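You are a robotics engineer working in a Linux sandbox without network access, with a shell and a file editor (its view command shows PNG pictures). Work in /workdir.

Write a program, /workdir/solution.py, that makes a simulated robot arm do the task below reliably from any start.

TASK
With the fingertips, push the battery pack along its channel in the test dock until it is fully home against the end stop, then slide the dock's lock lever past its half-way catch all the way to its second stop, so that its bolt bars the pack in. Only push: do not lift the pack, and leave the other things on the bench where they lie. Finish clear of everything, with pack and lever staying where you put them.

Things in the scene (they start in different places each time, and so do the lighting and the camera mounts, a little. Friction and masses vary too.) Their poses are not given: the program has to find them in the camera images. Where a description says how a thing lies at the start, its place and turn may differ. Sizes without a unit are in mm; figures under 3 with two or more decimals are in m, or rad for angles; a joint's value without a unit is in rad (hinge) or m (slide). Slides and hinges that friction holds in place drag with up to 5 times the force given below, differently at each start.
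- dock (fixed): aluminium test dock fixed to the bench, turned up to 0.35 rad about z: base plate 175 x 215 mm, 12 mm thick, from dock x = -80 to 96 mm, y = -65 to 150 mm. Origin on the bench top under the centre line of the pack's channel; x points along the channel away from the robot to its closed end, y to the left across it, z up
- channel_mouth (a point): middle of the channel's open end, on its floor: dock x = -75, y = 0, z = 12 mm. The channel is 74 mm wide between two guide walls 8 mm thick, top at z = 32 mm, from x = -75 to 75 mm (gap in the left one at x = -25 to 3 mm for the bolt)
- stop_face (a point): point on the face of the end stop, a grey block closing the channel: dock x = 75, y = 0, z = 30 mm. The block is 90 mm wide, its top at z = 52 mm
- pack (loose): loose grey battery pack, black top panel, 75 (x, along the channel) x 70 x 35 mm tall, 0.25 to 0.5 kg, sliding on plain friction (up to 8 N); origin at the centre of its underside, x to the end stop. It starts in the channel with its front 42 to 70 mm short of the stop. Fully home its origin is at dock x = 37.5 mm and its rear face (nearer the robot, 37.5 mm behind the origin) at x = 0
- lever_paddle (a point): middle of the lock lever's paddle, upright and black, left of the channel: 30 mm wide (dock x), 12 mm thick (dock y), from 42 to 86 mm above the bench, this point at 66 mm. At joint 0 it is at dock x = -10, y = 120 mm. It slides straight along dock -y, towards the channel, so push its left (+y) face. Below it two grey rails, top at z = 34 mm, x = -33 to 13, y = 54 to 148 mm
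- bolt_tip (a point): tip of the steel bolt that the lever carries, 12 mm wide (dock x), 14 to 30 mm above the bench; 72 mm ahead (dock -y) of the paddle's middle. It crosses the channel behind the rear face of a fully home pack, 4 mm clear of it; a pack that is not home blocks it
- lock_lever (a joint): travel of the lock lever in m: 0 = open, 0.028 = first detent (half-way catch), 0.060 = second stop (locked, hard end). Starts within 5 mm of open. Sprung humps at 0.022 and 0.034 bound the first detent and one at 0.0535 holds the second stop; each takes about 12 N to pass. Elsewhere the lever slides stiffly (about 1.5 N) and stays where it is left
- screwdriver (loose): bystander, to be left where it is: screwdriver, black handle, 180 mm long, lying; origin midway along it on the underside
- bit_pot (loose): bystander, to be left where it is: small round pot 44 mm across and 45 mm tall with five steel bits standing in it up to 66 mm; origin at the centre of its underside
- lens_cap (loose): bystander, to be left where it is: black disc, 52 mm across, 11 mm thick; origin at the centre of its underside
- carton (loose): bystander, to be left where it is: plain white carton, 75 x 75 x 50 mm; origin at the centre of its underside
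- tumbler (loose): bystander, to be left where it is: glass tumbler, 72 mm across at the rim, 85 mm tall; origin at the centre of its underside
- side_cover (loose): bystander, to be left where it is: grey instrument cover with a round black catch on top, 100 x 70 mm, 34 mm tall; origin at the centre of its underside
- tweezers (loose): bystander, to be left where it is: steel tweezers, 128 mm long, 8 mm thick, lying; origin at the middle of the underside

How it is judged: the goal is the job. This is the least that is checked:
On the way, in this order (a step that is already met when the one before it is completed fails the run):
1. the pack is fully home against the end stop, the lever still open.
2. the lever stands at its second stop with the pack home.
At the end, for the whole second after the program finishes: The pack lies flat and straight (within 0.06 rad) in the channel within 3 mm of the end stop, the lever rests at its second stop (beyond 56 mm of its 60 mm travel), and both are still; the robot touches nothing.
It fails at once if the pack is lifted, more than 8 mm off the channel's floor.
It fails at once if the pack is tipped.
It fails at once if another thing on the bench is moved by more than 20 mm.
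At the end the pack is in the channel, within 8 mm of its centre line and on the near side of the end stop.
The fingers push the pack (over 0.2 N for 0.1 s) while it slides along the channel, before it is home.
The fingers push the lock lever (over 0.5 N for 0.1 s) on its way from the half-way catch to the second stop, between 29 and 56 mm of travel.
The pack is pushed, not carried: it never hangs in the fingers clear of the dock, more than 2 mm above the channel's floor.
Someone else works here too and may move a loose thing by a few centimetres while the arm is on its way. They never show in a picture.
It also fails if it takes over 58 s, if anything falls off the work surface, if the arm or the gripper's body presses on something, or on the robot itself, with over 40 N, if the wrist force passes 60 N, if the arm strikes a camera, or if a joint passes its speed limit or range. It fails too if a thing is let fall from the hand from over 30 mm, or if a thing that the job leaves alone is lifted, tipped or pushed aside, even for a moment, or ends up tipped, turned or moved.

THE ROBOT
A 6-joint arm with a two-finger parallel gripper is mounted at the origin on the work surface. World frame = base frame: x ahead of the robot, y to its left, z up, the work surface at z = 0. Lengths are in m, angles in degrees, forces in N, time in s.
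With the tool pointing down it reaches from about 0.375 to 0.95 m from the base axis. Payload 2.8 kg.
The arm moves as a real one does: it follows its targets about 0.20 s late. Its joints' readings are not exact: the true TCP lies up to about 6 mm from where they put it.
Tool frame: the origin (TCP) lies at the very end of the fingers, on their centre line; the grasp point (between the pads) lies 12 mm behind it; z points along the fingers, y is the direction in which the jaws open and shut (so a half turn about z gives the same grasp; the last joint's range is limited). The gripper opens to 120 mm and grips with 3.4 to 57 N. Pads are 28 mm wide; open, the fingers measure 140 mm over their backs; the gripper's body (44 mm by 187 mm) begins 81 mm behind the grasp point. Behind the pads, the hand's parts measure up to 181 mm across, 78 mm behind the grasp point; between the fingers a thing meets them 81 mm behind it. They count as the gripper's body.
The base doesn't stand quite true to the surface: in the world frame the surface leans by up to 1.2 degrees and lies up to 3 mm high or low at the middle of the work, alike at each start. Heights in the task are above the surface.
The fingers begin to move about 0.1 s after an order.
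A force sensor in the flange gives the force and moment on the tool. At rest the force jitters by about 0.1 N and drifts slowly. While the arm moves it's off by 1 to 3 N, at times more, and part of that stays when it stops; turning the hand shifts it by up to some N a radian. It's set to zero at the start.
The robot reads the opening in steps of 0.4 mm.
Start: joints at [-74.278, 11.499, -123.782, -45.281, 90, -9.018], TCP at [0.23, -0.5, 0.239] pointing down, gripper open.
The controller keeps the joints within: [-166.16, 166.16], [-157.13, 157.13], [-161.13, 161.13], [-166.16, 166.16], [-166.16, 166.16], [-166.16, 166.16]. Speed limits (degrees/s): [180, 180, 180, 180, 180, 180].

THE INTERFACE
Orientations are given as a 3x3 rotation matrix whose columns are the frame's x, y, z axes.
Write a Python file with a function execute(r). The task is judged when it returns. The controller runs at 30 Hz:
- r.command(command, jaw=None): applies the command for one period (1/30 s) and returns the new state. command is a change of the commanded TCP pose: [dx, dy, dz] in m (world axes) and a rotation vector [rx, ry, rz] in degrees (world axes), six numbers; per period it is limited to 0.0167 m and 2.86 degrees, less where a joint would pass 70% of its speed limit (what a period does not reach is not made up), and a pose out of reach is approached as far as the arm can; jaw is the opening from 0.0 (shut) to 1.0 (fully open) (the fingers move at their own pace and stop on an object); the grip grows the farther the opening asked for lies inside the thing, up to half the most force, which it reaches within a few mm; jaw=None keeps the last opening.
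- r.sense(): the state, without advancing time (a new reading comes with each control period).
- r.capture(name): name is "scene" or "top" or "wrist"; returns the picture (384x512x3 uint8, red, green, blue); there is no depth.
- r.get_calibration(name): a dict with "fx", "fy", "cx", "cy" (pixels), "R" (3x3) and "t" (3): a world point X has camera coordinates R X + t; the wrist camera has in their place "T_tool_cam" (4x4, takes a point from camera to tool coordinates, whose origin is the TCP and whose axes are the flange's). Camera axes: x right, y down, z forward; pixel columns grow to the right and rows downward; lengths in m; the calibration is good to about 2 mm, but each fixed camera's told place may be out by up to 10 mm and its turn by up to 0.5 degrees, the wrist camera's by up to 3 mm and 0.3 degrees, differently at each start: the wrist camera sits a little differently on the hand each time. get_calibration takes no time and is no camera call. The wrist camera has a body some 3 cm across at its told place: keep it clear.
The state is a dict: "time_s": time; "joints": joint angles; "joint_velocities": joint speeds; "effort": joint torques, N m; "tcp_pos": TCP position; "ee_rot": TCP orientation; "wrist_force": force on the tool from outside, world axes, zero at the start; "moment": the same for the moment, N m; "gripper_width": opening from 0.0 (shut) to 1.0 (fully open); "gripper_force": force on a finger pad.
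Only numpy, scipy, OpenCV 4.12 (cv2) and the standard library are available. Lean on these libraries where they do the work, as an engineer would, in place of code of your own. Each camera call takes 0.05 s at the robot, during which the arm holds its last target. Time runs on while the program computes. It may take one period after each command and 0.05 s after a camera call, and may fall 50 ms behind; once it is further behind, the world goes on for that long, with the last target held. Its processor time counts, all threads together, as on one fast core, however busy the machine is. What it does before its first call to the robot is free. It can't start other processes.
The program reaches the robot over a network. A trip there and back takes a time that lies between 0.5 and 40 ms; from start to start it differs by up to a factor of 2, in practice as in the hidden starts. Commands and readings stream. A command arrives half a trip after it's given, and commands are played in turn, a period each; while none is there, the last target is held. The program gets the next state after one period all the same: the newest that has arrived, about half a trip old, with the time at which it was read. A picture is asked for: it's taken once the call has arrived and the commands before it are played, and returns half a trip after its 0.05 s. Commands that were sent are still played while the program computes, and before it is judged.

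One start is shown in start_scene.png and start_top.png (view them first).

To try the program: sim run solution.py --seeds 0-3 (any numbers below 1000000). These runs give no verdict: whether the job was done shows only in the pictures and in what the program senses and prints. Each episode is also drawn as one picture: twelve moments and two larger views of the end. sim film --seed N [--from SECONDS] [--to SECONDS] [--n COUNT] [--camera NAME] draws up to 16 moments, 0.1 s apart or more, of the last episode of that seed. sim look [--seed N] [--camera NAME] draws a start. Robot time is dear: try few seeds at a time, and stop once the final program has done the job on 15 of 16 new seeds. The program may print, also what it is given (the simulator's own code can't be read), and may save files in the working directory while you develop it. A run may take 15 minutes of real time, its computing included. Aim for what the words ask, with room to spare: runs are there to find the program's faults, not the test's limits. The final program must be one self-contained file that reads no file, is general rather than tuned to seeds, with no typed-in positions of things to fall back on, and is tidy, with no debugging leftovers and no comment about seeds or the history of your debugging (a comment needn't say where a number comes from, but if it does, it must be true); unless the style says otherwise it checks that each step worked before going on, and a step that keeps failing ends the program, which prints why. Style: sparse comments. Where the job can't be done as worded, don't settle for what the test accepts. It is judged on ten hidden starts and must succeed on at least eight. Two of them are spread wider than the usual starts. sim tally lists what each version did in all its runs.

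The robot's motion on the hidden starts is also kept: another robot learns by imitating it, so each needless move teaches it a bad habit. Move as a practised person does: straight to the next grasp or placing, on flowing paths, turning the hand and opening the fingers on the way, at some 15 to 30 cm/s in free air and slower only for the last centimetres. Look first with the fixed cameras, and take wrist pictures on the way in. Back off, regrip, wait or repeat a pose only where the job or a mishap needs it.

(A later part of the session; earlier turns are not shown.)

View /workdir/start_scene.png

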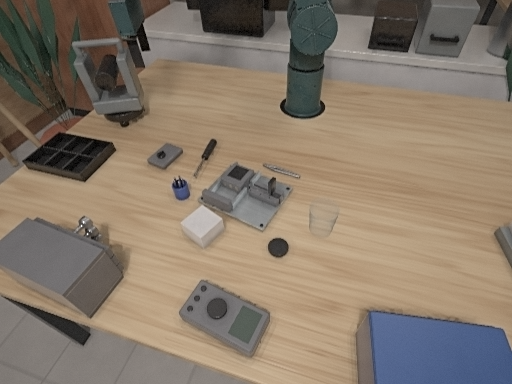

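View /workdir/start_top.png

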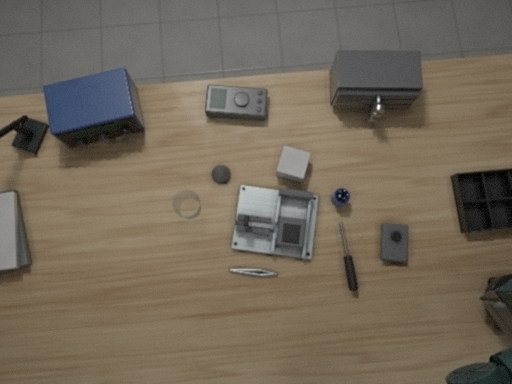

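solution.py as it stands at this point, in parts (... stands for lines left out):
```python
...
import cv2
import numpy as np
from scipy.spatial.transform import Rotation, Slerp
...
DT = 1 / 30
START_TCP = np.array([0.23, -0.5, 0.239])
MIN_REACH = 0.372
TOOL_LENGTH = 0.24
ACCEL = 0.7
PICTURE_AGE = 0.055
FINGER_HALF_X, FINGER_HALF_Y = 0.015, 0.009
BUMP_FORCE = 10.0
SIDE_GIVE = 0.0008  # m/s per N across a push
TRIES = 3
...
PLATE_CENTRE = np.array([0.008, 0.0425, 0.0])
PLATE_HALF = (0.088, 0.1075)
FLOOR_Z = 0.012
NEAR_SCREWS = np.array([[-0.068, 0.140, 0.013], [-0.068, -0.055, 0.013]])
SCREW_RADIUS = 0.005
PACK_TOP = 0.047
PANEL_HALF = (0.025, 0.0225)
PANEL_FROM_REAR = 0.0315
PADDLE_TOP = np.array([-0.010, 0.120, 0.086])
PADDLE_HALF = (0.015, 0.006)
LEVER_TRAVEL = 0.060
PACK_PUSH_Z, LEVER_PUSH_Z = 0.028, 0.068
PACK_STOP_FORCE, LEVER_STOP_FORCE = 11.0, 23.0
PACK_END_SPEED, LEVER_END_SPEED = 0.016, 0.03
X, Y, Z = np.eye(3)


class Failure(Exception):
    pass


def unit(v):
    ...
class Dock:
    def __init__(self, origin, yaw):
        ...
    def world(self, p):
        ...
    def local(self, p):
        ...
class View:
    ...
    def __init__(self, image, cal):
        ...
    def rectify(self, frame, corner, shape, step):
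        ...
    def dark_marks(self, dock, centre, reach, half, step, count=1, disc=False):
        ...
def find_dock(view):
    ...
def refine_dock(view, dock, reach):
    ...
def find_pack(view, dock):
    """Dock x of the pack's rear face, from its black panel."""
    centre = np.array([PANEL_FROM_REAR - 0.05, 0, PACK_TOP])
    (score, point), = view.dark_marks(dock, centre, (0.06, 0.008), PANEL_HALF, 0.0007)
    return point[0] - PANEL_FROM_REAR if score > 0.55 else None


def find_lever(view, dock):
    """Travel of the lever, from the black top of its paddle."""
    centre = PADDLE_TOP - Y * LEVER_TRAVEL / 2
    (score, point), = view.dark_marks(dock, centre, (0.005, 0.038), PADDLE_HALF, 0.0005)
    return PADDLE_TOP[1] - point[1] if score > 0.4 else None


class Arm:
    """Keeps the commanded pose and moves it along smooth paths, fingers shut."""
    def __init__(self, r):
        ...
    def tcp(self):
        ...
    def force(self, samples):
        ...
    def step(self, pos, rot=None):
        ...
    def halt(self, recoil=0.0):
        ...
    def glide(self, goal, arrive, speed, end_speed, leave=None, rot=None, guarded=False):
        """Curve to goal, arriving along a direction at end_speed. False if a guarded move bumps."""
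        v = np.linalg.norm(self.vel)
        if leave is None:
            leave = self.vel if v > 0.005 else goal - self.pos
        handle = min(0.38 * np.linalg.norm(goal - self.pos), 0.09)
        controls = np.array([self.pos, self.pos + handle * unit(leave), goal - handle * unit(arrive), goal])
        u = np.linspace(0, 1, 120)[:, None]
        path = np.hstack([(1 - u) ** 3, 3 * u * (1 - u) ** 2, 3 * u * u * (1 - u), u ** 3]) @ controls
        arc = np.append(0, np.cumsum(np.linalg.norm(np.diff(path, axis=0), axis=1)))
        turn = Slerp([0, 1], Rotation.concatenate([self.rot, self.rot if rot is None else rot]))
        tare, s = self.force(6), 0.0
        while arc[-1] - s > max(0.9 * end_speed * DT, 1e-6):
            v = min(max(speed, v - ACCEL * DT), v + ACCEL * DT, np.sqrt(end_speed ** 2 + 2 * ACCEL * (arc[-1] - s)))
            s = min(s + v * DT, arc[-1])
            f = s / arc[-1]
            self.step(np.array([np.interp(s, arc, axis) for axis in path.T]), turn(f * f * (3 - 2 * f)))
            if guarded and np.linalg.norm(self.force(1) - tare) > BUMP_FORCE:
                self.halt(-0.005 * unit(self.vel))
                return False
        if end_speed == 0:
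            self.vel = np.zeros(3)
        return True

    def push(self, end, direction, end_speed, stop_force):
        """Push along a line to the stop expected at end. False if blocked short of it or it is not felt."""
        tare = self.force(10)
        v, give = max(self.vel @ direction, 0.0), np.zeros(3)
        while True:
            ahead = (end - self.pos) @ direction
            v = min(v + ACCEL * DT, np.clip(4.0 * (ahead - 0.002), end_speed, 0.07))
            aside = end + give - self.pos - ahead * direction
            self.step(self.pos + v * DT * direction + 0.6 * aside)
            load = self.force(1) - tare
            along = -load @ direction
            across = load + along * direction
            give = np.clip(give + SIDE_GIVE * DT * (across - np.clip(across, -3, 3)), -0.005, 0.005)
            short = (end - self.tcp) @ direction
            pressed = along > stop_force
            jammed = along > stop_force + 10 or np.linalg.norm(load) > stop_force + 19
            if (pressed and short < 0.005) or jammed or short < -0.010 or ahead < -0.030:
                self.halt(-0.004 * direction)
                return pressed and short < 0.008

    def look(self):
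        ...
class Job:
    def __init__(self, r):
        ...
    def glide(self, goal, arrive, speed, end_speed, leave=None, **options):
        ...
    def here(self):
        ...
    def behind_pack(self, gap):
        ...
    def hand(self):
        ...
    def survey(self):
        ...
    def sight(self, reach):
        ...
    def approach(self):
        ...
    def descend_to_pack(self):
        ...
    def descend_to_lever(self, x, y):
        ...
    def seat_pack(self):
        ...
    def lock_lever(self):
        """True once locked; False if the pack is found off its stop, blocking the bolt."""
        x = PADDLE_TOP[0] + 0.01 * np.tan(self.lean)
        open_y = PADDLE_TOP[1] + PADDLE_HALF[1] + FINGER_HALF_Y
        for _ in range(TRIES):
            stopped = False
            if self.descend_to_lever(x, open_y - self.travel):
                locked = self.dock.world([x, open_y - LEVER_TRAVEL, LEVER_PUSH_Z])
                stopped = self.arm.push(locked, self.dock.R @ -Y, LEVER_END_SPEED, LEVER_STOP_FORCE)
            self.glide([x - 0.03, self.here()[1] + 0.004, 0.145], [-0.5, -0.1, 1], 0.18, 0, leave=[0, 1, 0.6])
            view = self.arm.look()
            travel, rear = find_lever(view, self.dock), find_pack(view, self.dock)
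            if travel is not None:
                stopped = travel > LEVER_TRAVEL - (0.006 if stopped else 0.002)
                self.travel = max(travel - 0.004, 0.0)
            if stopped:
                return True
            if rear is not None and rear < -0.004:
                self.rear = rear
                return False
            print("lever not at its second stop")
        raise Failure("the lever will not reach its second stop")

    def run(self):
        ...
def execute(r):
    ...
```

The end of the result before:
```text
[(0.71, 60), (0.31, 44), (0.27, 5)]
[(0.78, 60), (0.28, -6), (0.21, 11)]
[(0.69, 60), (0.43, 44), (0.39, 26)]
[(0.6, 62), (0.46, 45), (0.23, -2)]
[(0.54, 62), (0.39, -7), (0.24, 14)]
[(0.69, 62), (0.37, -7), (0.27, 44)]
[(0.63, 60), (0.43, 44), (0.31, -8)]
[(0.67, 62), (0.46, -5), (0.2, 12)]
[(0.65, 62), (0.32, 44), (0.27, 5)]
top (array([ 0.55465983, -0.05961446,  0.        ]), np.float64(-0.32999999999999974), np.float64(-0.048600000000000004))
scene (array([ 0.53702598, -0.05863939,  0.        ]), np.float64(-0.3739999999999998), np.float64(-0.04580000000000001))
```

```bash
cd /workdir; python3 - <<'E'
s=open('solution.py').read()
def rp(a,b):
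    global s
    assert s.count(a)==1,a
    s=s.replace(a,b)
rp('''def find_lever(view, dock):
    """Travel of the lever, from the black top of its paddle."""
    centre = PADDLE_TOP - Y * LEVER_TRAVEL / 2
    (score, point), = view.dark_marks(dock, centre, (0.005, 0.038), PADDLE_HALF, 0.0005)''','''def find_lever(view, dock, expected):
    """Travel of the lever, from the black top of its paddle."""
    (score, point), = view.dark_marks(dock, PADDLE_TOP - Y * expected, (0.005, 0.013), PADDLE_HALF, 0.0005)''')
rp("""            self.glide([x - 0.03, self.here()[1] + 0.004, 0.145]""","""            y = self.here()[1]
            expected = np.clip(open_y - y + RECOIL, self.travel, LEVER_TRAVEL)
            self.glide([x - 0.03, y + 0.004, 0.145]""")
rp("find_lever(view, self.dock)","find_lever(view, self.dock, expected)")
rp("self.halt(-0.004 * direction)","self.halt(-RECOIL * direction)")
rp("self.halt(-0.005 * unit(self.vel))","self.halt(-RECOIL * unit(self.vel))")
rp("TRIES = 3\n","RECOIL = 0.004\nTRIES = 3\n")
rp("""PACK_STOP_FORCE, LEVER_STOP_FORCE = 11.0, 23.0
PACK_END_SPEED, LEVER_END_SPEED = 0.016, 0.03
""","")
rp("RECOIL = 0.004\n","""PACK_STOP_FORCE, LEVER_STOP_FORCE = 11.0, 23.0
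PACK_END_SPEED, LEVER_END_SPEED = 0.016, 0.03
RECOIL = 0.004
""")
open('solution.py','w').write(s)
E
cat solution.py tail.txt > dev.py; sim run dev.py --seeds 41-42 | grep -v drawn; python3 rep.py 2
```

```text
seed 41: ran (10.69 s, 0.05 s of it while the program computed)
  peaks (forces smoothed over 0.04 s; joint_speed as a share of its limit): {'wrist_N': 34.12, 'joint_speed': 0.2}
  printed:
    pack home, lever locked
seed 42: ran (10.96 s, 0.05 s of it while the program computed)
  peaks (forces smoothed over 0.04 s; joint_speed as a share of its limit): {'wrist_N': 33.41, 'joint_speed': 0.23}
  printed:
    pack home, lever locked
2 run
d/r_1799223468659.pkl 
  find [538.8  -8.9   0. ] 3.8 [0.93] pack=-51.4 [0.94, 0.56] [0.93, 0.62] 
  refi [531.9  -5.4  -6.2] 3.3 [0.97] pack=-53.5 [0.93, 0.25] [0.92, 0.27] 
  refi [532.1  -4.4  -4.8] 3.5 [0.95] pack=-52.8 
  PUSH ok=True maxpos -0.3 Fmax 23.1 Fmax en route 2.0 med 0.4 z 27.4 [0.92, 0.24] [0.9, 0.29] 
  refi [532.7  -5.4  -5.4] 3.6 [0.96] pack=-1.0 
  PUSH ok=True maxpos 1.3 Fmax 29.5 Fmax en route 17.6 med 3.2 z 66.4 [0.59] lever=61.0 [0.97] pack=-0.3 
  minz over paddle 109.2 max y 150.5 j3 -144.7
d/r_1799223468729.pkl 
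  find [552.5 -17.2   0. ] 11.3 [0.88] pack=-45.1 [0.95, 0.54] [0.94, 0.52] 
  refi [561.1 -19.4  -4.3] 12.8 [0.98] pack=-47.9 [0.94, 0.27] [0.96, 0.3] 
  refi [561.9 -18.1  -2.9] 13.1 [0.95] pack=-47.9 
  PUSH ok=True maxpos -1.6 Fmax 21.5 Fmax en route 2.7 med 1.6 z 27.4 [0.92, 0.27] [0.91, 0.31] 
  refi [562.3 -18.7  -3.5] 13.1 [0.93] pack=-0.3 
  PUSH ok=True maxpos 0.4 Fmax 27.8 Fmax en route 20.5 med 7.3 z 68.9 [0.59] lever=61.0 [0.96] pack=-0.3 
  minz over paddle 110.9 max y 151.0 j3 -138.9
```

```bash
cd /workdir; sim run solution.py --seeds 500-507 | tee a.log | grep -v drawn; cat > sheet.py <<'E'
import cv2,sys,re
P=re.findall(r'picture: (\S+)',open(sys.argv[1]).read())
I=[cv2.resize(cv2.imread(p)[675:],(960,360),interpolation=cv2.INTER_AREA) for p in P]
cv2.imwrite('z.png',cv2.vconcat([cv2.hconcat(I[i:i+2]) for i in range(0,len(I),2)]))
E
python3 sheet.py a.log
```

View /workdir/z.png

```text
seed 500: ran (10.97 s, 0.06 s of it while the program computed)
  peaks (forces smoothed over 0.04 s; joint_speed as a share of its limit): {'wrist_N': 29.43, 'joint_speed': 0.22}
  printed:
    pack home, lever locked
seed 501: ran (10.31 s, 0.06 s of it while the program computed)
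  peaks (forces smoothed over 0.04 s; joint_speed as a share of its limit): {'wrist_N': 29.11, 'joint_speed': 0.22}
  printed:
    pack home, lever locked
seed 502: ran (11.04 s, 0.06 s of it while the program computed)
  peaks (forces smoothed over 0.04 s; joint_speed as a share of its limit): {'wrist_N': 27.45, 'joint_speed': 0.23}
  printed:
    pack home, lever locked
seed 503: ran (10.26 s, 0.06 s of it while the program computed)
  peaks (forces smoothed over 0.04 s; joint_speed as a share of its limit): {'wrist_N': 40.73, 'joint_speed': 0.18}
  printed:
    pack home, lever locked
seed 504: ran (10.76 s, 0.06 s of it while the program computed)
  peaks (forces smoothed over 0.04 s; joint_speed as a share of its limit): {'wrist_N': 43.73, 'joint_speed': 0.21}
  printed:
    pack home, lever locked
seed 505: ran (11.31 s, 0.06 s of it while the program computed)
  peaks (forces smoothed over 0.04 s; joint_speed as a share of its limit): {'wrist_N': 33.79, 'joint_speed': 0.21}
  printed:
    pack home, lever locked
seed 506: ran (10.82 s, 0.06 s of it while the program computed)
  peaks (forces smoothed over 0.04 s; joint_speed as a share of its limit): {'wrist_N': 32.46, 'joint_speed': 0.23}
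  printed:
    pack home, lever locked
seed 507: ran (10.73 s, 0.06 s of it while the program computed)
  peaks (forces smoothed over 0.04 s; joint_speed as a share of its limit): {'wrist_N': 27.77, 'joint_speed': 0.22}
  printed:
    pack home, lever locked
8 run
```

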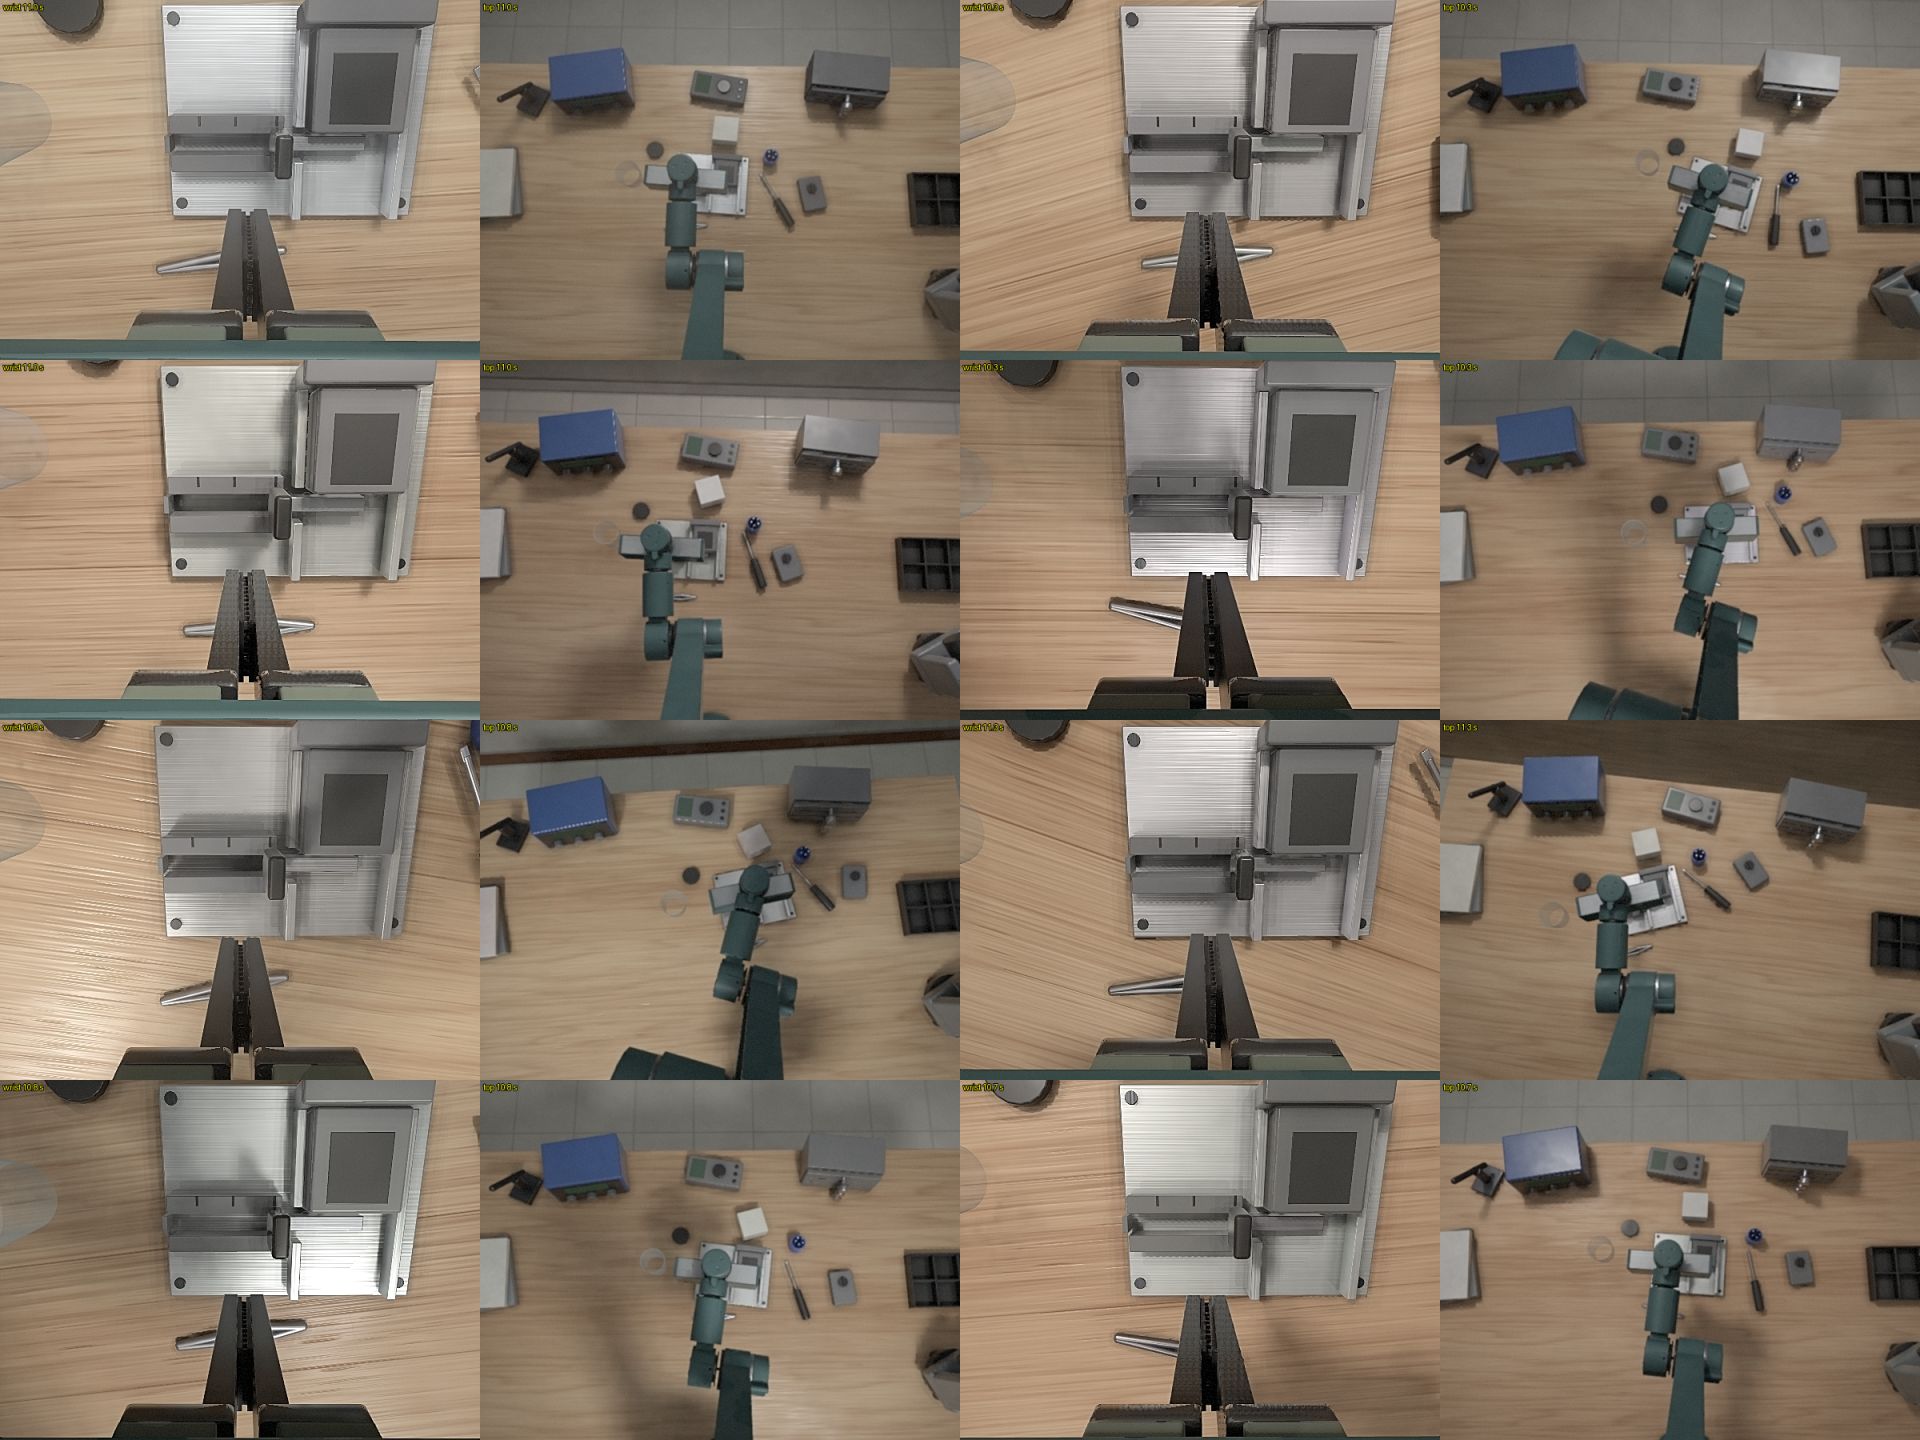

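```bash
cd /workdir; sim run dev.py --seeds 504 | grep peaks; python3 - <<'E'
from solution import *
import pickle,glob
np.set_printoptions(precision=1,suppress=True,linewidth=190)
ev,log,views=pickle.load(open(sorted(glob.glob('d/r_*'))[-1],'rb'));D=Dock(*[o for n,i,o in ev if n=='refine_dock' and o][-1])
for n,i,o in ev:
    if n=='push':
        print(o[4])
        for l in log[max(o[0],i-(10 if o[2]@D.R[:,0]>.5 else 44)):i+7]:print(D.local(l[0])*1e3,D.local(l[1]['tcp_pos'])*1e3,(l[1]['wrist_force']-o[3])@D.R,round(np.linalg.norm(l[1]['wrist_force'])))
E
```

```text
  peaks (forces smoothed over 0.04 s; joint_speed as a share of its limit): {'wrist_N': 43.73, 'joint_speed': 0.21}
True
[-13.1   0.6  26.2] [-16.5   1.   25.7] [-0.2 -0.2  0.7] 2
[-12.6   0.6  26.2] [-16.    1.   25.7] [-0.4  0.   0.7] 2
[-12.    0.6  26.2] [-15.4   1.   25.7] [-1.1 -0.4 -0.1] 2
[-11.5   0.6  26.2] [-14.9   1.   25.7] [-0.6 -0.4  0.2] 2
[-11.    0.6  26.2] [-14.3   1.   25.6] [-0.7 -0.6  0.4] 2
[-10.4   0.6  26.2] [-13.8   1.   25.7] [-0.5  0.1  0.6] 2
[-9.9  0.6 26.2] [-13.6   0.7  25.7] [-3.4  0.   2.8] 6
[-9.4  0.6 26.2] [-13.6   0.6  25.6] [-7.6  1.1  7.7] 12
[-8.8  0.6 26.3] [-13.6   0.5  25.6] [-12.1   2.8  12. ] 19
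[-17.6   0.5  25.6] [-13.6   0.6  25.6] [-15.7   3.6  15.1] 24
[-18.3   0.5  26. ] [-13.6   0.6  25.6] [-18.4   4.9  18.9] 28
[-19.6   0.6  26.9] [-13.6   0.5  25.6] [-20.2   5.1  19.6] 30
[-21.5   0.6  28.2] [-13.6   0.5  25.6] [-20.6   5.2  21. ] 31
[-23.9   0.7  30.2] [-13.6   0.5  25.6] [-20.1   4.9  19.4] 30
[-26.6   1.   32.9] [-13.6   0.6  25.6] [-12.9   0.7  13.5] 20
[-29.5   1.5  36.5] [-13.7   0.8  25.3] [-3.1 -3.4  2.9] 6
[-32.4   2.4  41.1] [-14.3   2.9  24.5] [2.4 0.3 0.4] 2
True
[-10.  105.4  68. ] [ -9.9 122.5  67.6] [-2.3  2.7 -1.5] 4
[-10.  103.1  68. ] [ -9.9 119.9  67.6] [-2.5  2.7 -2. ] 5
[-10.  100.8  68. ] [ -9.7 117.3  67.7] [-2.3  3.5 -1.8] 5
[-10.   98.4  68. ] [ -9.7 114.9  67.7] [-3.3  3.3 -0.3] 6
[-10.   96.1  68. ] [ -9.5 114.3  67.7] [-7.2 11.1  7.8] 16
[-10.1  93.8  68.1] [ -9.4 113.5  67.7] [-9.7 16.  11. ] 23
[-10.2  91.6  68.2] [ -9.5 112.   67.7] [-8.9 17.2 10.8] 23
[-10.4  89.7  68.4] [ -9.7 108.5  67.7] [-3.7 10.4  1.2] 12
[-10.4  88.   68.5] [ -9.6 102.7  68. ] [-1.1 -1.5  0.5] 2
[-10.4  86.6  68.5] [ -9.3 101.8  68. ] [-5.9  9.8  6.1] 14
[-10.5  85.4  68.6] [ -9.1 101.4  68. ] [-9.5 15.  10.6] 22
[-10.6  84.3  68.7] [ -9.2 100.6  68. ] [-7.5 16.9 10.2] 22
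[-10.7  83.4  68.9] [-9.3 98.3 68.1] [-4.6 13.7  5.8] 17
[-10.8  82.5  69. ] [-9.6 94.3 68.1] [ 1.4  4.4 -3.3] 6
[-10.8  81.5  69.1] [-9.4 89.6 68.9] [-2.2 -1.3 -1.1] 3
[-10.9  80.6  69.1] [-9.2 87.7 69.1] [-0.5  0.8 -0.7] 2
[-10.9  79.7  69.1] [-9.2 87.  69.1] [-1.4  2.6  1.1] 4
[-10.9  78.8  69.1] [-9.3 86.  69.1] [ 1.2  2.8 -1.3] 4
[-10.9  77.9  69.1] [-9.3 84.6 69.1] [ 1.2  2.8 -1.3] 4
[-10.9  76.9  69.1] [-9.4 83.5 69.1] [ 1.3  2.4 -1.1] 3
[-10.9  76.   69.1] [-9.3 83.3 69.1] [0.1 5.8 1.7] 7
[-10.9  75.1  69.1] [-9.3 83.2 69.1] [-1.4  7.9  3.5] 10
[-10.9  74.2  69.1] [-9.3 82.9 69.1] [-1.4  9.8  5.1] 12
[-10.9  73.3  69.1] [-9.3 82.6 69.1] [-2.5 11.9  6. ] 15
[-10.9  72.3  69.2] [-9.3 82.3 69.2] [-3.3 14.2  8.1] 18
[-10.9  71.4  69.3] [-9.2 81.9 69.2] [-3.7 15.3  9.1] 19
[-10.9  70.5  69.4] [-9.2 81.4 69.2] [-4.1 16.3  9.4] 20
[-10.9  69.6  69.6] [-9.3 80.7 69.2] [-3.5 14.5  8. ] 18
[-10.9  68.7  69.7] [-9.3 79.7 69.2] [-2.6 13.9  5.7] 16
[-10.9  67.7  69.9] [-9.4 78.  69.2] [1.1 9.9 0.6] 11
[-10.9  66.8  69.9] [-9.7 75.3 69.3] [ 2.4  3.6 -1.5] 5
[-10.9  65.9  69.9] [-10.3  71.6  69.6] [-1.4 -1.2  0.1] 2
[-10.9  65.   69.9] [-10.1  71.   69.6] [-3.2  4.1  4.1] 8
[-10.9  64.1  69.9] [-10.1  71.   69.6] [-2.   5.3  4. ] 8
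[-10.9  63.2  70. ] [-10.1  70.9  69.6] [-4.   8.7  7.9] 14
[-10.9  62.3  70. ] [-10.1  70.9  69.6] [-5.2 12.2 10.8] 18
[-11.   61.4  70.2] [-10.   70.9  69.6] [-6.2 14.1 12.9] 21
[-11.1  60.5  70.4] [-10.   70.8  69.6] [-7.8 16.5 15.2] 25
[-11.2  59.6  70.7] [-9.9 70.8 69.6] [-9.2 18.8 17. ] 28
[-11.3  58.7  71. ] [-9.9 70.8 69.5] [-10.6  20.2  18.9] 31
[-11.5  57.8  71.4] [-9.8 70.8 69.5] [-12.2  22.9  20.6] 34
[-11.7  57.   71.9] [-9.8 70.8 69.5] [-12.9  25.1  22.8] 37
[-10.7  65.9  70.7] [-9.7 70.7 69.5] [-13.6  26.2  24.7] 40
[-9.8 74.8 69.5] [-9.7 70.7 69.5] [-14.2  27.9  27.4] 43
[-9.8 75.4 69.9] [-9.7 70.7 69.5] [-14.6  29.8  29. ] 45
[-9.8 76.7 70.8] [-9.7 70.7 69.5] [-15.3  30.   29.3] 46
[-9.9 78.6 72.2] [-9.7 70.7 69.4] [-15.2  28.7  28.2] 44
[-10.2  80.9  74.2] [-9.7 70.8 69.4] [-15.1  24.7  26.1] 40
[-10.7  83.4  77.1] [-9.6 71.  69.2] [-9.2 15.9 15.4] 25
[-11.7  85.7  81.1] [-9.5 71.1 69. ] [-5.6 10.7  9.3] 16
[-13.2  87.5  86. ] [-9.6 71.1 69. ] [-3.3  5.5  2.4] 8
```

```bash
cd /workdir; python3 - <<'E'
s=open('solution.py').read()
def rp(a,b):
    global s
    assert s.count(a)==1,a
    s=s.replace(a,b)
rp("PACK_STOP_FORCE, LEVER_STOP_FORCE = 11.0, 23.0\n","""# Force that means "at the stop": where it is expected, and a little short, where a hump could still be the cause.
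PACK_STOP_FORCE, LEVER_STOP_FORCE = (10.0, 12.0), (13.0, 23.0)
""")
rp("pressed = along > stop_force","pressed = along > np.interp(short, [0.001, 0.005], stop_force)")
rp("along > stop_force + 10 or np.linalg.norm(load) > stop_force + 19","along > stop_force[1] + 7 or np.linalg.norm(load) > stop_force[1] + 15")
open('solution.py','w').write(s)
E
sim run solution.py --seeds 504 | grep -v drawn; sim run solution.py --seeds 600-607 | tee a.log | grep -v -e drawn -e printed; python3 sheet.py a.log
```

View /workdir/z.png

```text
seed 504: ran (10.59 s, 0.06 s of it while the program computed)
  peaks (forces smoothed over 0.04 s; joint_speed as a share of its limit): {'wrist_N': 28.93, 'joint_speed': 0.21}
  printed:
    pack home, lever locked
1 run
seed 600: ran (10.58 s, 0.07 s of it while the program computed)
  peaks (forces smoothed over 0.04 s; joint_speed as a share of its limit): {'wrist_N': 24.76, 'joint_speed': 0.21}
    pack home, lever locked
seed 601: ran (10.1 s, 0.07 s of it while the program computed)
  peaks (forces smoothed over 0.04 s; joint_speed as a share of its limit): {'wrist_N': 25.57, 'joint_speed': 0.24}
    pack home, lever locked
seed 602: ran (11.33 s, 0.06 s of it while the program computed)
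  peaks (forces smoothed over 0.04 s; joint_speed as a share of its limit): {'wrist_N': 26.31, 'joint_speed': 0.23}
    pack home, lever locked
seed 603: ran (10.65 s, 0.06 s of it while the program computed)
  peaks (forces smoothed over 0.04 s; joint_speed as a share of its limit): {'wrist_N': 28.44, 'joint_speed': 0.19}
    pack home, lever locked
seed 604: ran (10.21 s, 0.06 s of it while the program computed)
  peaks (forces smoothed over 0.04 s; joint_speed as a share of its limit): {'wrist_N': 24.57, 'joint_speed': 0.26}
    pack home, lever locked
seed 605: ran (11.0 s, 0.06 s of it while the program computed)
  peaks (forces smoothed over 0.04 s; joint_speed as a share of its limit): {'wrist_N': 23.29, 'joint_speed': 0.21}
    pack home, lever locked
seed 606: ran (10.86 s, 0.06 s of it while the program computed)
  peaks (forces smoothed over 0.04 s; joint_speed as a share of its limit): {'wrist_N': 24.18, 'joint_speed': 0.28}
    pack home, lever locked
seed 607: ran (11.22 s, 0.06 s of it while the program computed)
  peaks (forces smoothed over 0.04 s; joint_speed as a share of its limit): {'wrist_N': 34.41, 'joint_speed': 0.26}
    pack home, lever locked
8 run
```

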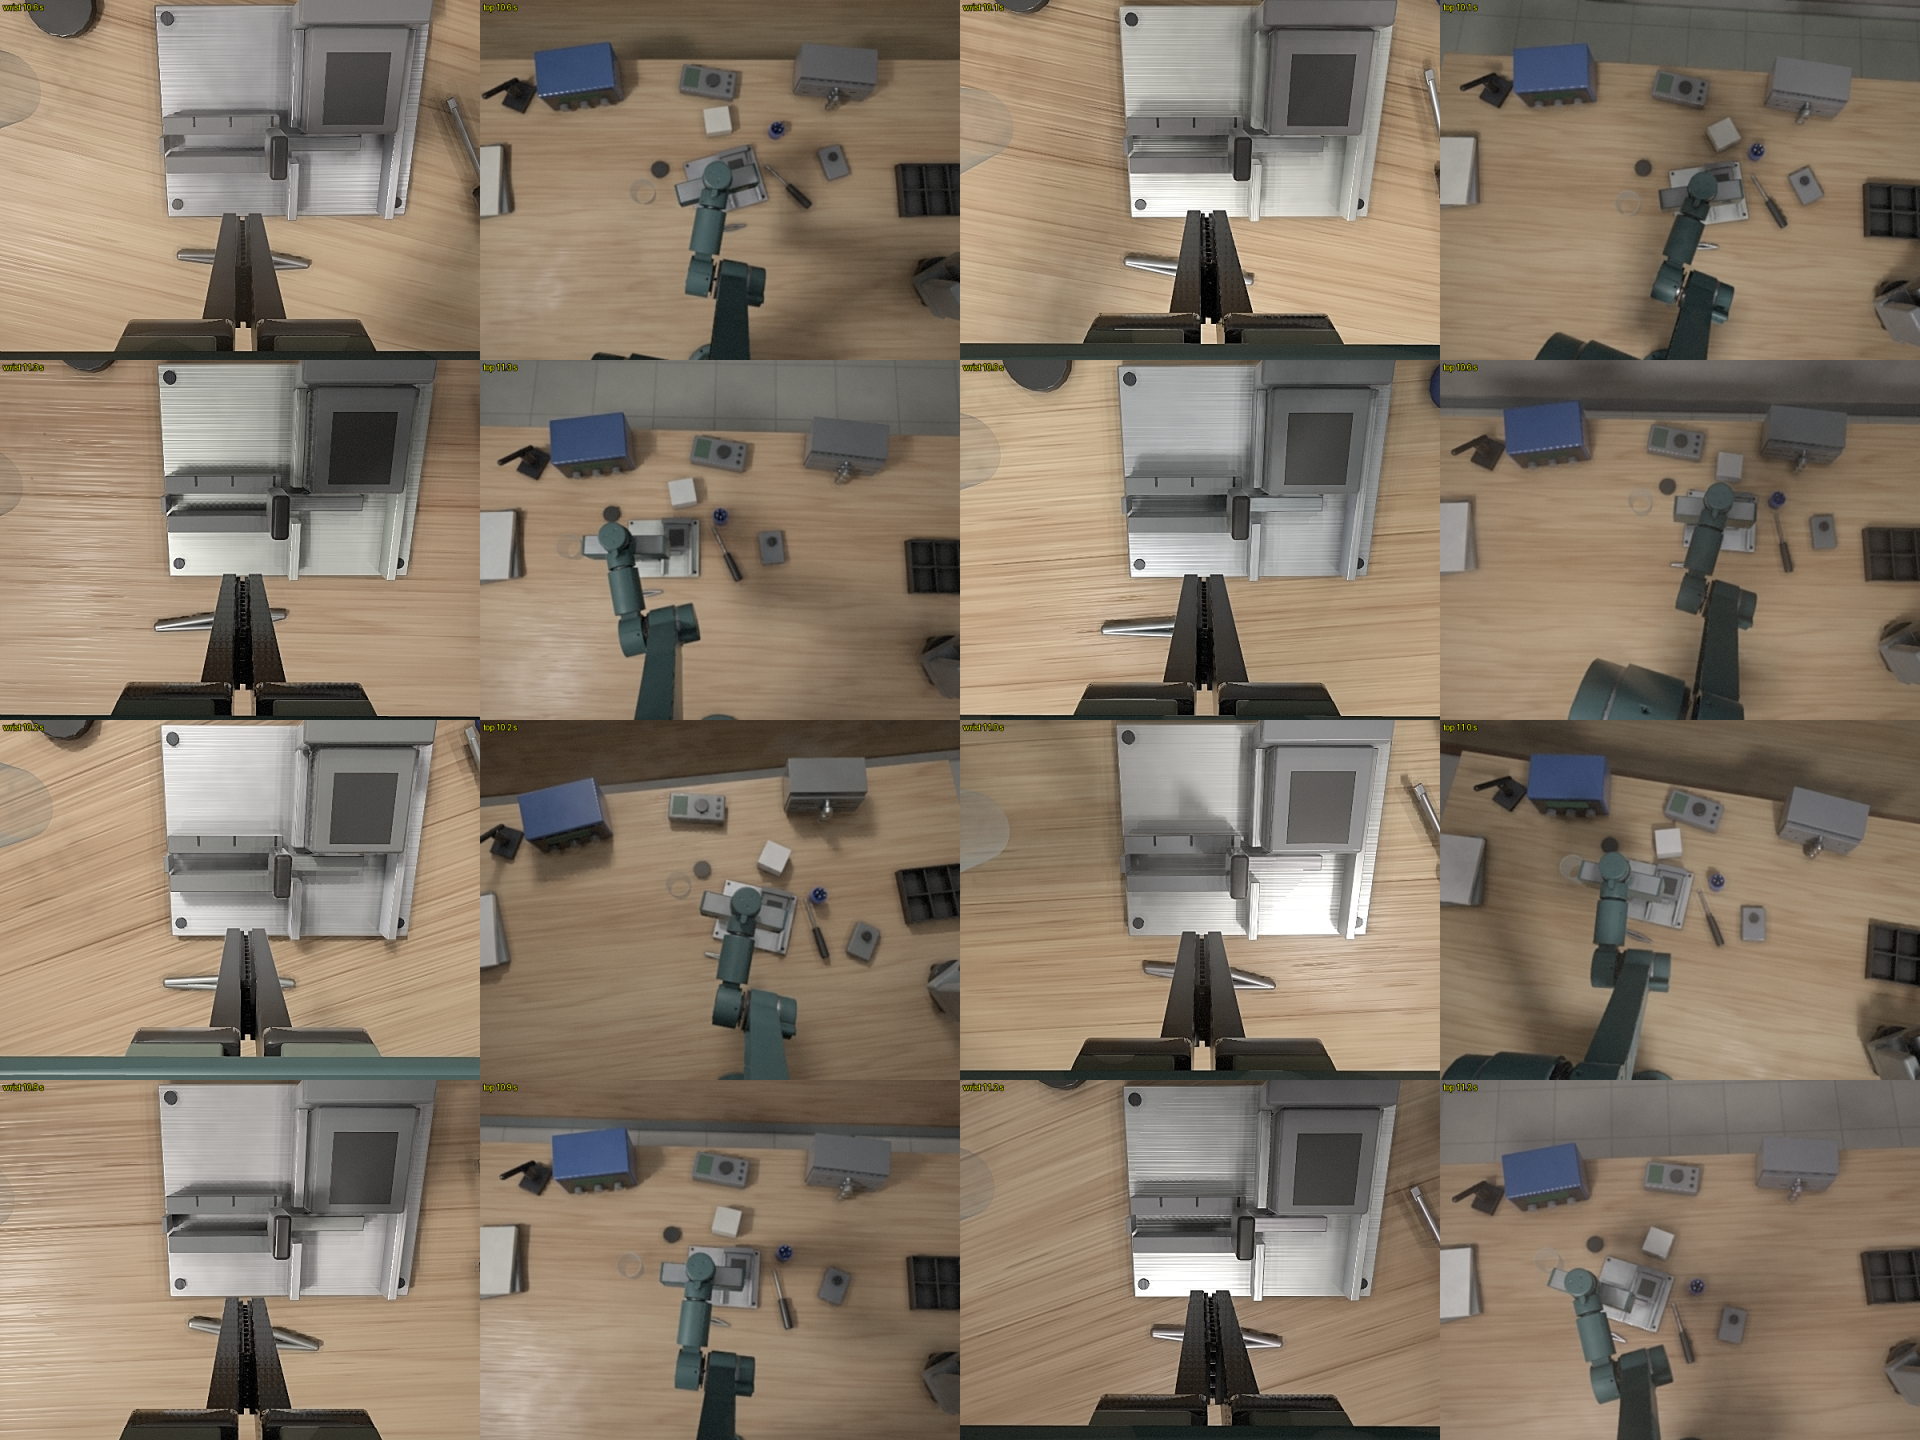

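```bash
cd /workdir; sim run solution.py --seeds 608-615 | tee a.log | grep -v -e drawn -e printed; python3 sheet.py a.log; sim film --seed 607 --from 2.6 --to 10.4 --n 16 --camera wrist | tee f.log; cp $(awk '{print $2}' f.log) f.png; sim tally; grep -n '#' solution.py
```

View /workdir/z.png

View /workdir/f.png

```text
seed 608: ran (11.02 s, 0.07 s of it while the program computed)
  peaks (forces smoothed over 0.04 s; joint_speed as a share of its limit): {'wrist_N': 30.53, 'joint_speed': 0.2}
    pack home, lever locked
seed 609: ran (10.57 s, 0.07 s of it while the program computed)
  peaks (forces smoothed over 0.04 s; joint_speed as a share of its limit): {'wrist_N': 30.63, 'joint_speed': 0.18}
    pack home, lever locked
seed 610: ran (10.7 s, 0.06 s of it while the program computed)
  peaks (forces smoothed over 0.04 s; joint_speed as a share of its limit): {'wrist_N': 27.06, 'joint_speed': 0.23}
    pack home, lever locked
seed 611: ran (10.81 s, 0.06 s of it while the program computed)
  peaks (forces smoothed over 0.04 s; joint_speed as a share of its limit): {'wrist_N': 28.44, 'joint_speed': 0.27}
    pack home, lever locked
seed 612: ran (10.85 s, 0.05 s of it while the program computed)
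  peaks (forces smoothed over 0.04 s; joint_speed as a share of its limit): {'wrist_N': 30.66, 'joint_speed': 0.24}
    pack home, lever locked
seed 613: ran (10.92 s, 0.07 s of it while the program computed)
  peaks (forces smoothed over 0.04 s; joint_speed as a share of its limit): {'wrist_N': 24.11, 'joint_speed': 0.22}
    pack home, lever locked
seed 614: ran (11.17 s, 0.07 s of it while the program computed)
  peaks (forces smoothed over 0.04 s; joint_speed as a share of its limit): {'wrist_N': 28.87, 'joint_speed': 0.22}
    pack home, lever locked
seed 615: ran (10.95 s, 0.07 s of it while the program computed)
  peaks (forces smoothed over 0.04 s; joint_speed as a share of its limit): {'wrist_N': 30.45, 'joint_speed': 0.21}
    pack home, lever locked
8 run
picture: /workdir/pics/part_1_607.png
version 1, probe.py: 1 runs, on seeds 0; peak wrist force 1 N, highest fall 0 mm, largest shift of a thing to be left alone 0 mm
version 2, probe2.py: 1 runs, on seeds 1; peak wrist force 2 N, highest fall 0 mm, largest shift of a thing to be left alone 0 mm
version 3, dev.py: 1 runs, on seeds 1; peak wrist force 31 N, highest fall 0 mm, largest shift of a thing to be left alone 0 mm
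version 4, dev.py: 4 runs, on seeds 11-14; peak wrist force 38 N, highest fall 0 mm, largest shift of a thing to be left alone 0 mm
version 5, touch.py: 2 runs, on seeds 13-14; peak wrist force 15 N, highest fall 0 mm, largest shift of a thing to be left alone 0 mm
version 6, dev.py: 3 runs, on seeds 21,28,32; peak wrist force 38 N, highest fall 0 mm, largest shift of a thing to be left alone 0 mm
version 7, fault.py: 1 runs, on seeds 1; peak wrist force 30 N, highest fall 0 mm, largest shift of a thing to be left alone 0 mm
version 8, dev.py: 3 runs, on seeds 41-42,504; peak wrist force 44 N, highest fall 0 mm, largest shift of a thing to be left alone 0 mm
version 9, solution.py: 8 runs, on seeds 500-507; peak wrist force 44 N, highest fall 0 mm, largest shift of a thing to be left alone 0 mm
version 10, solution.py as it stands: 17 runs, on seeds 504,600-615; peak wrist force 34 N, highest fall 0 mm, largest shift of a thing to be left alone 0 mm
16:SIDE_GIVE = 0.0008  # m/s per N across a push
17:# Force that means "at the stop": where it is expected, and a little short, where a hump could still be the cause.
23:# Geometry in the dock frame.
```

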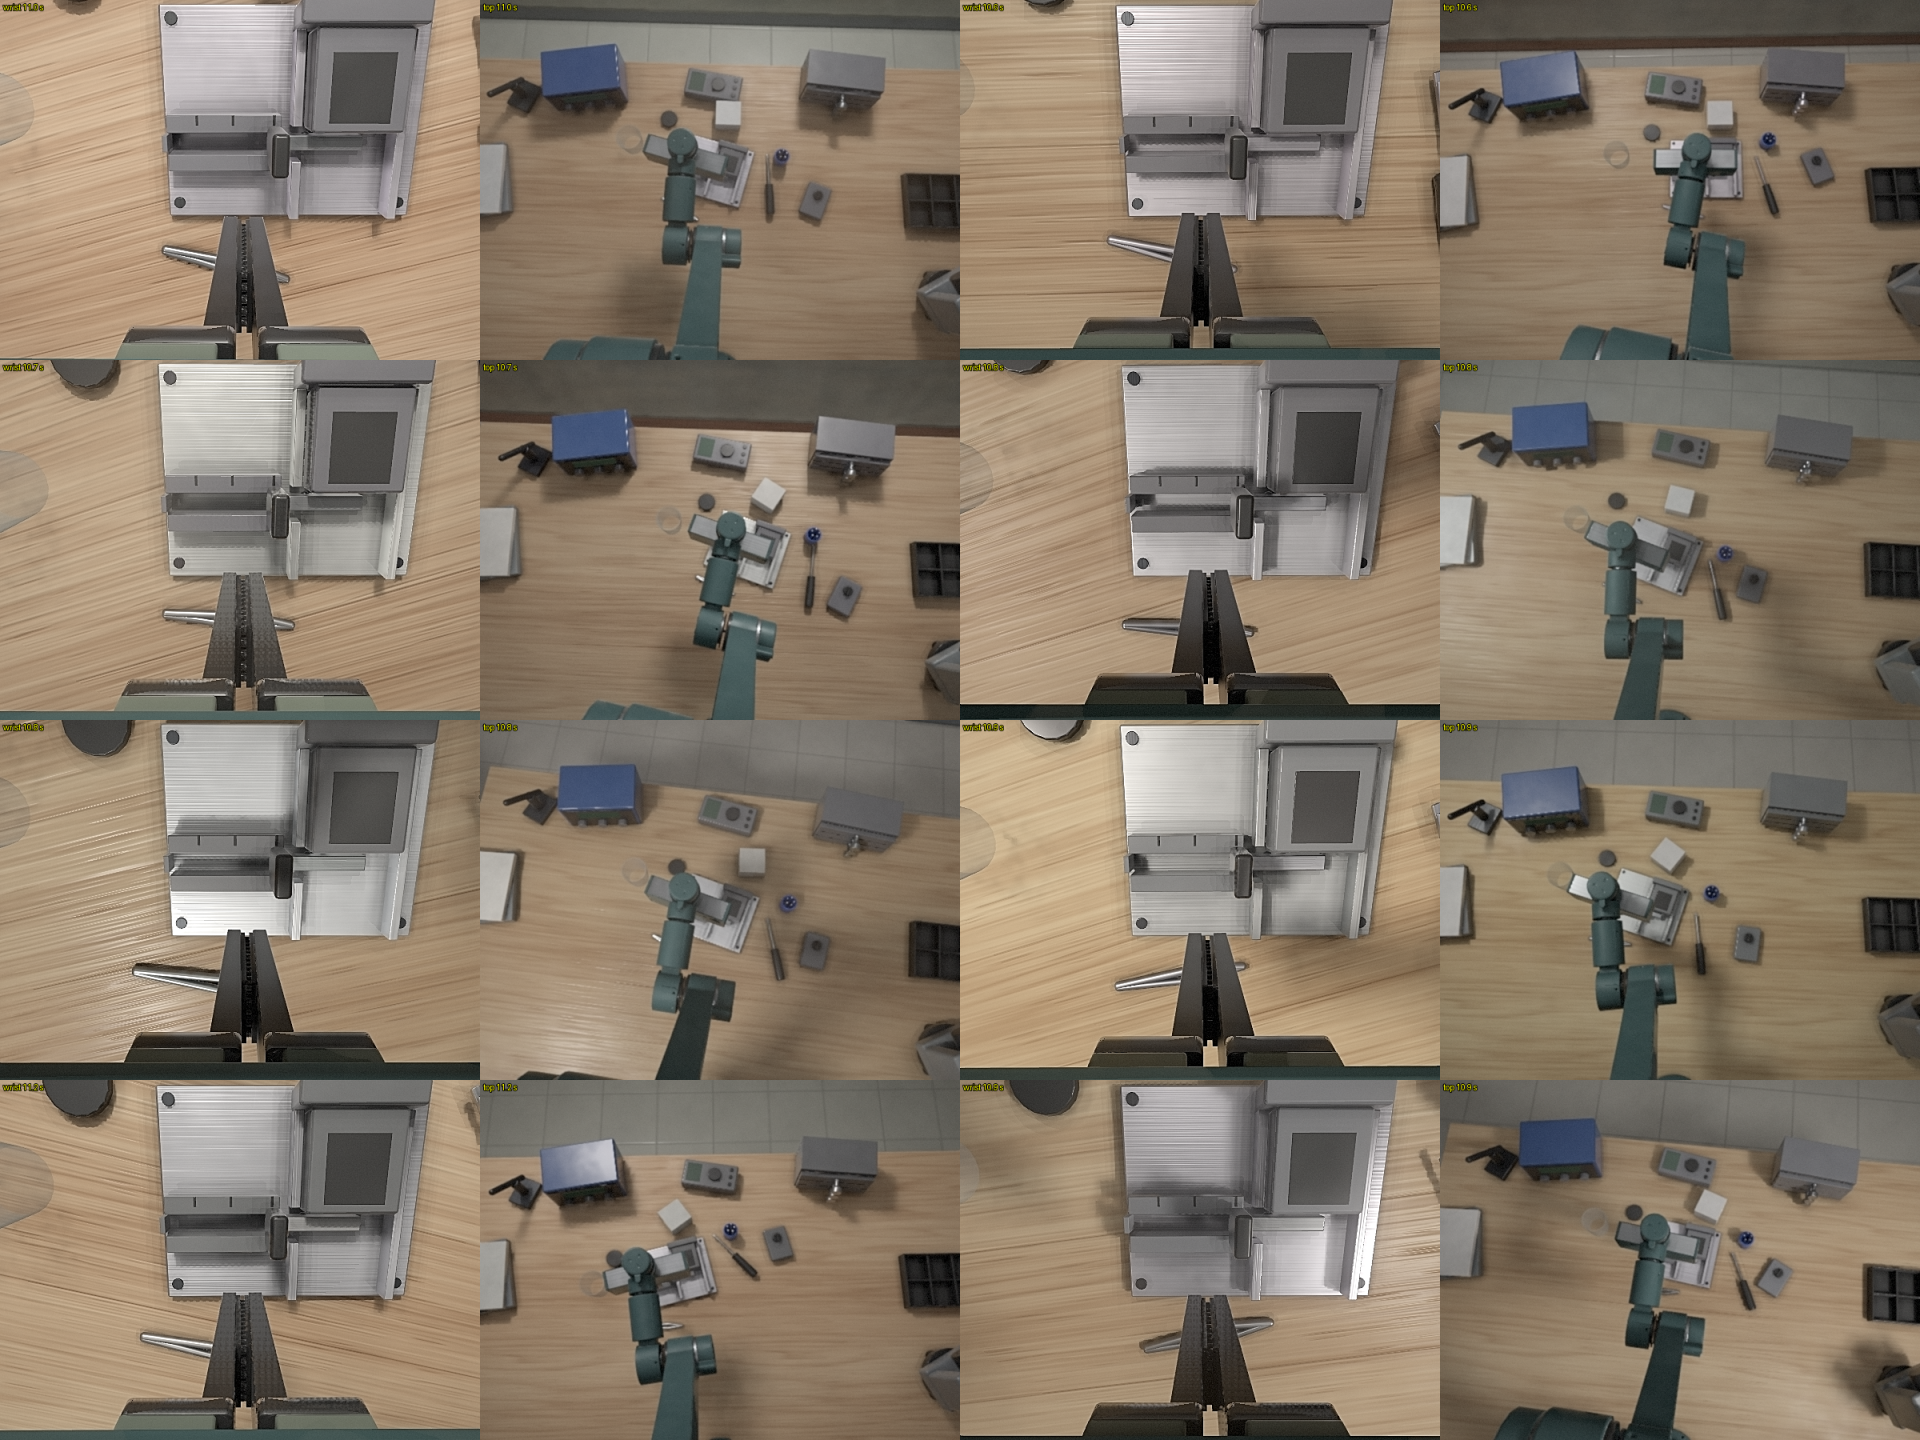

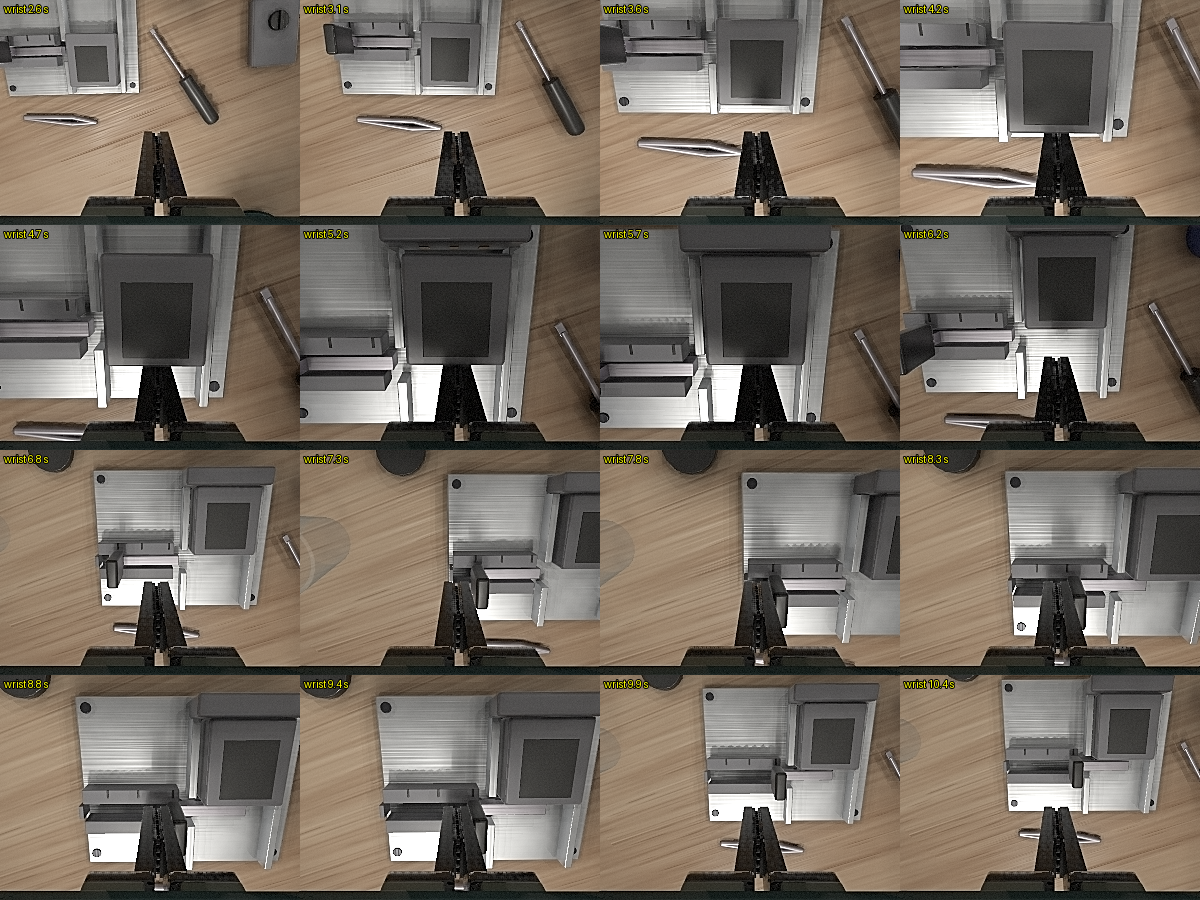

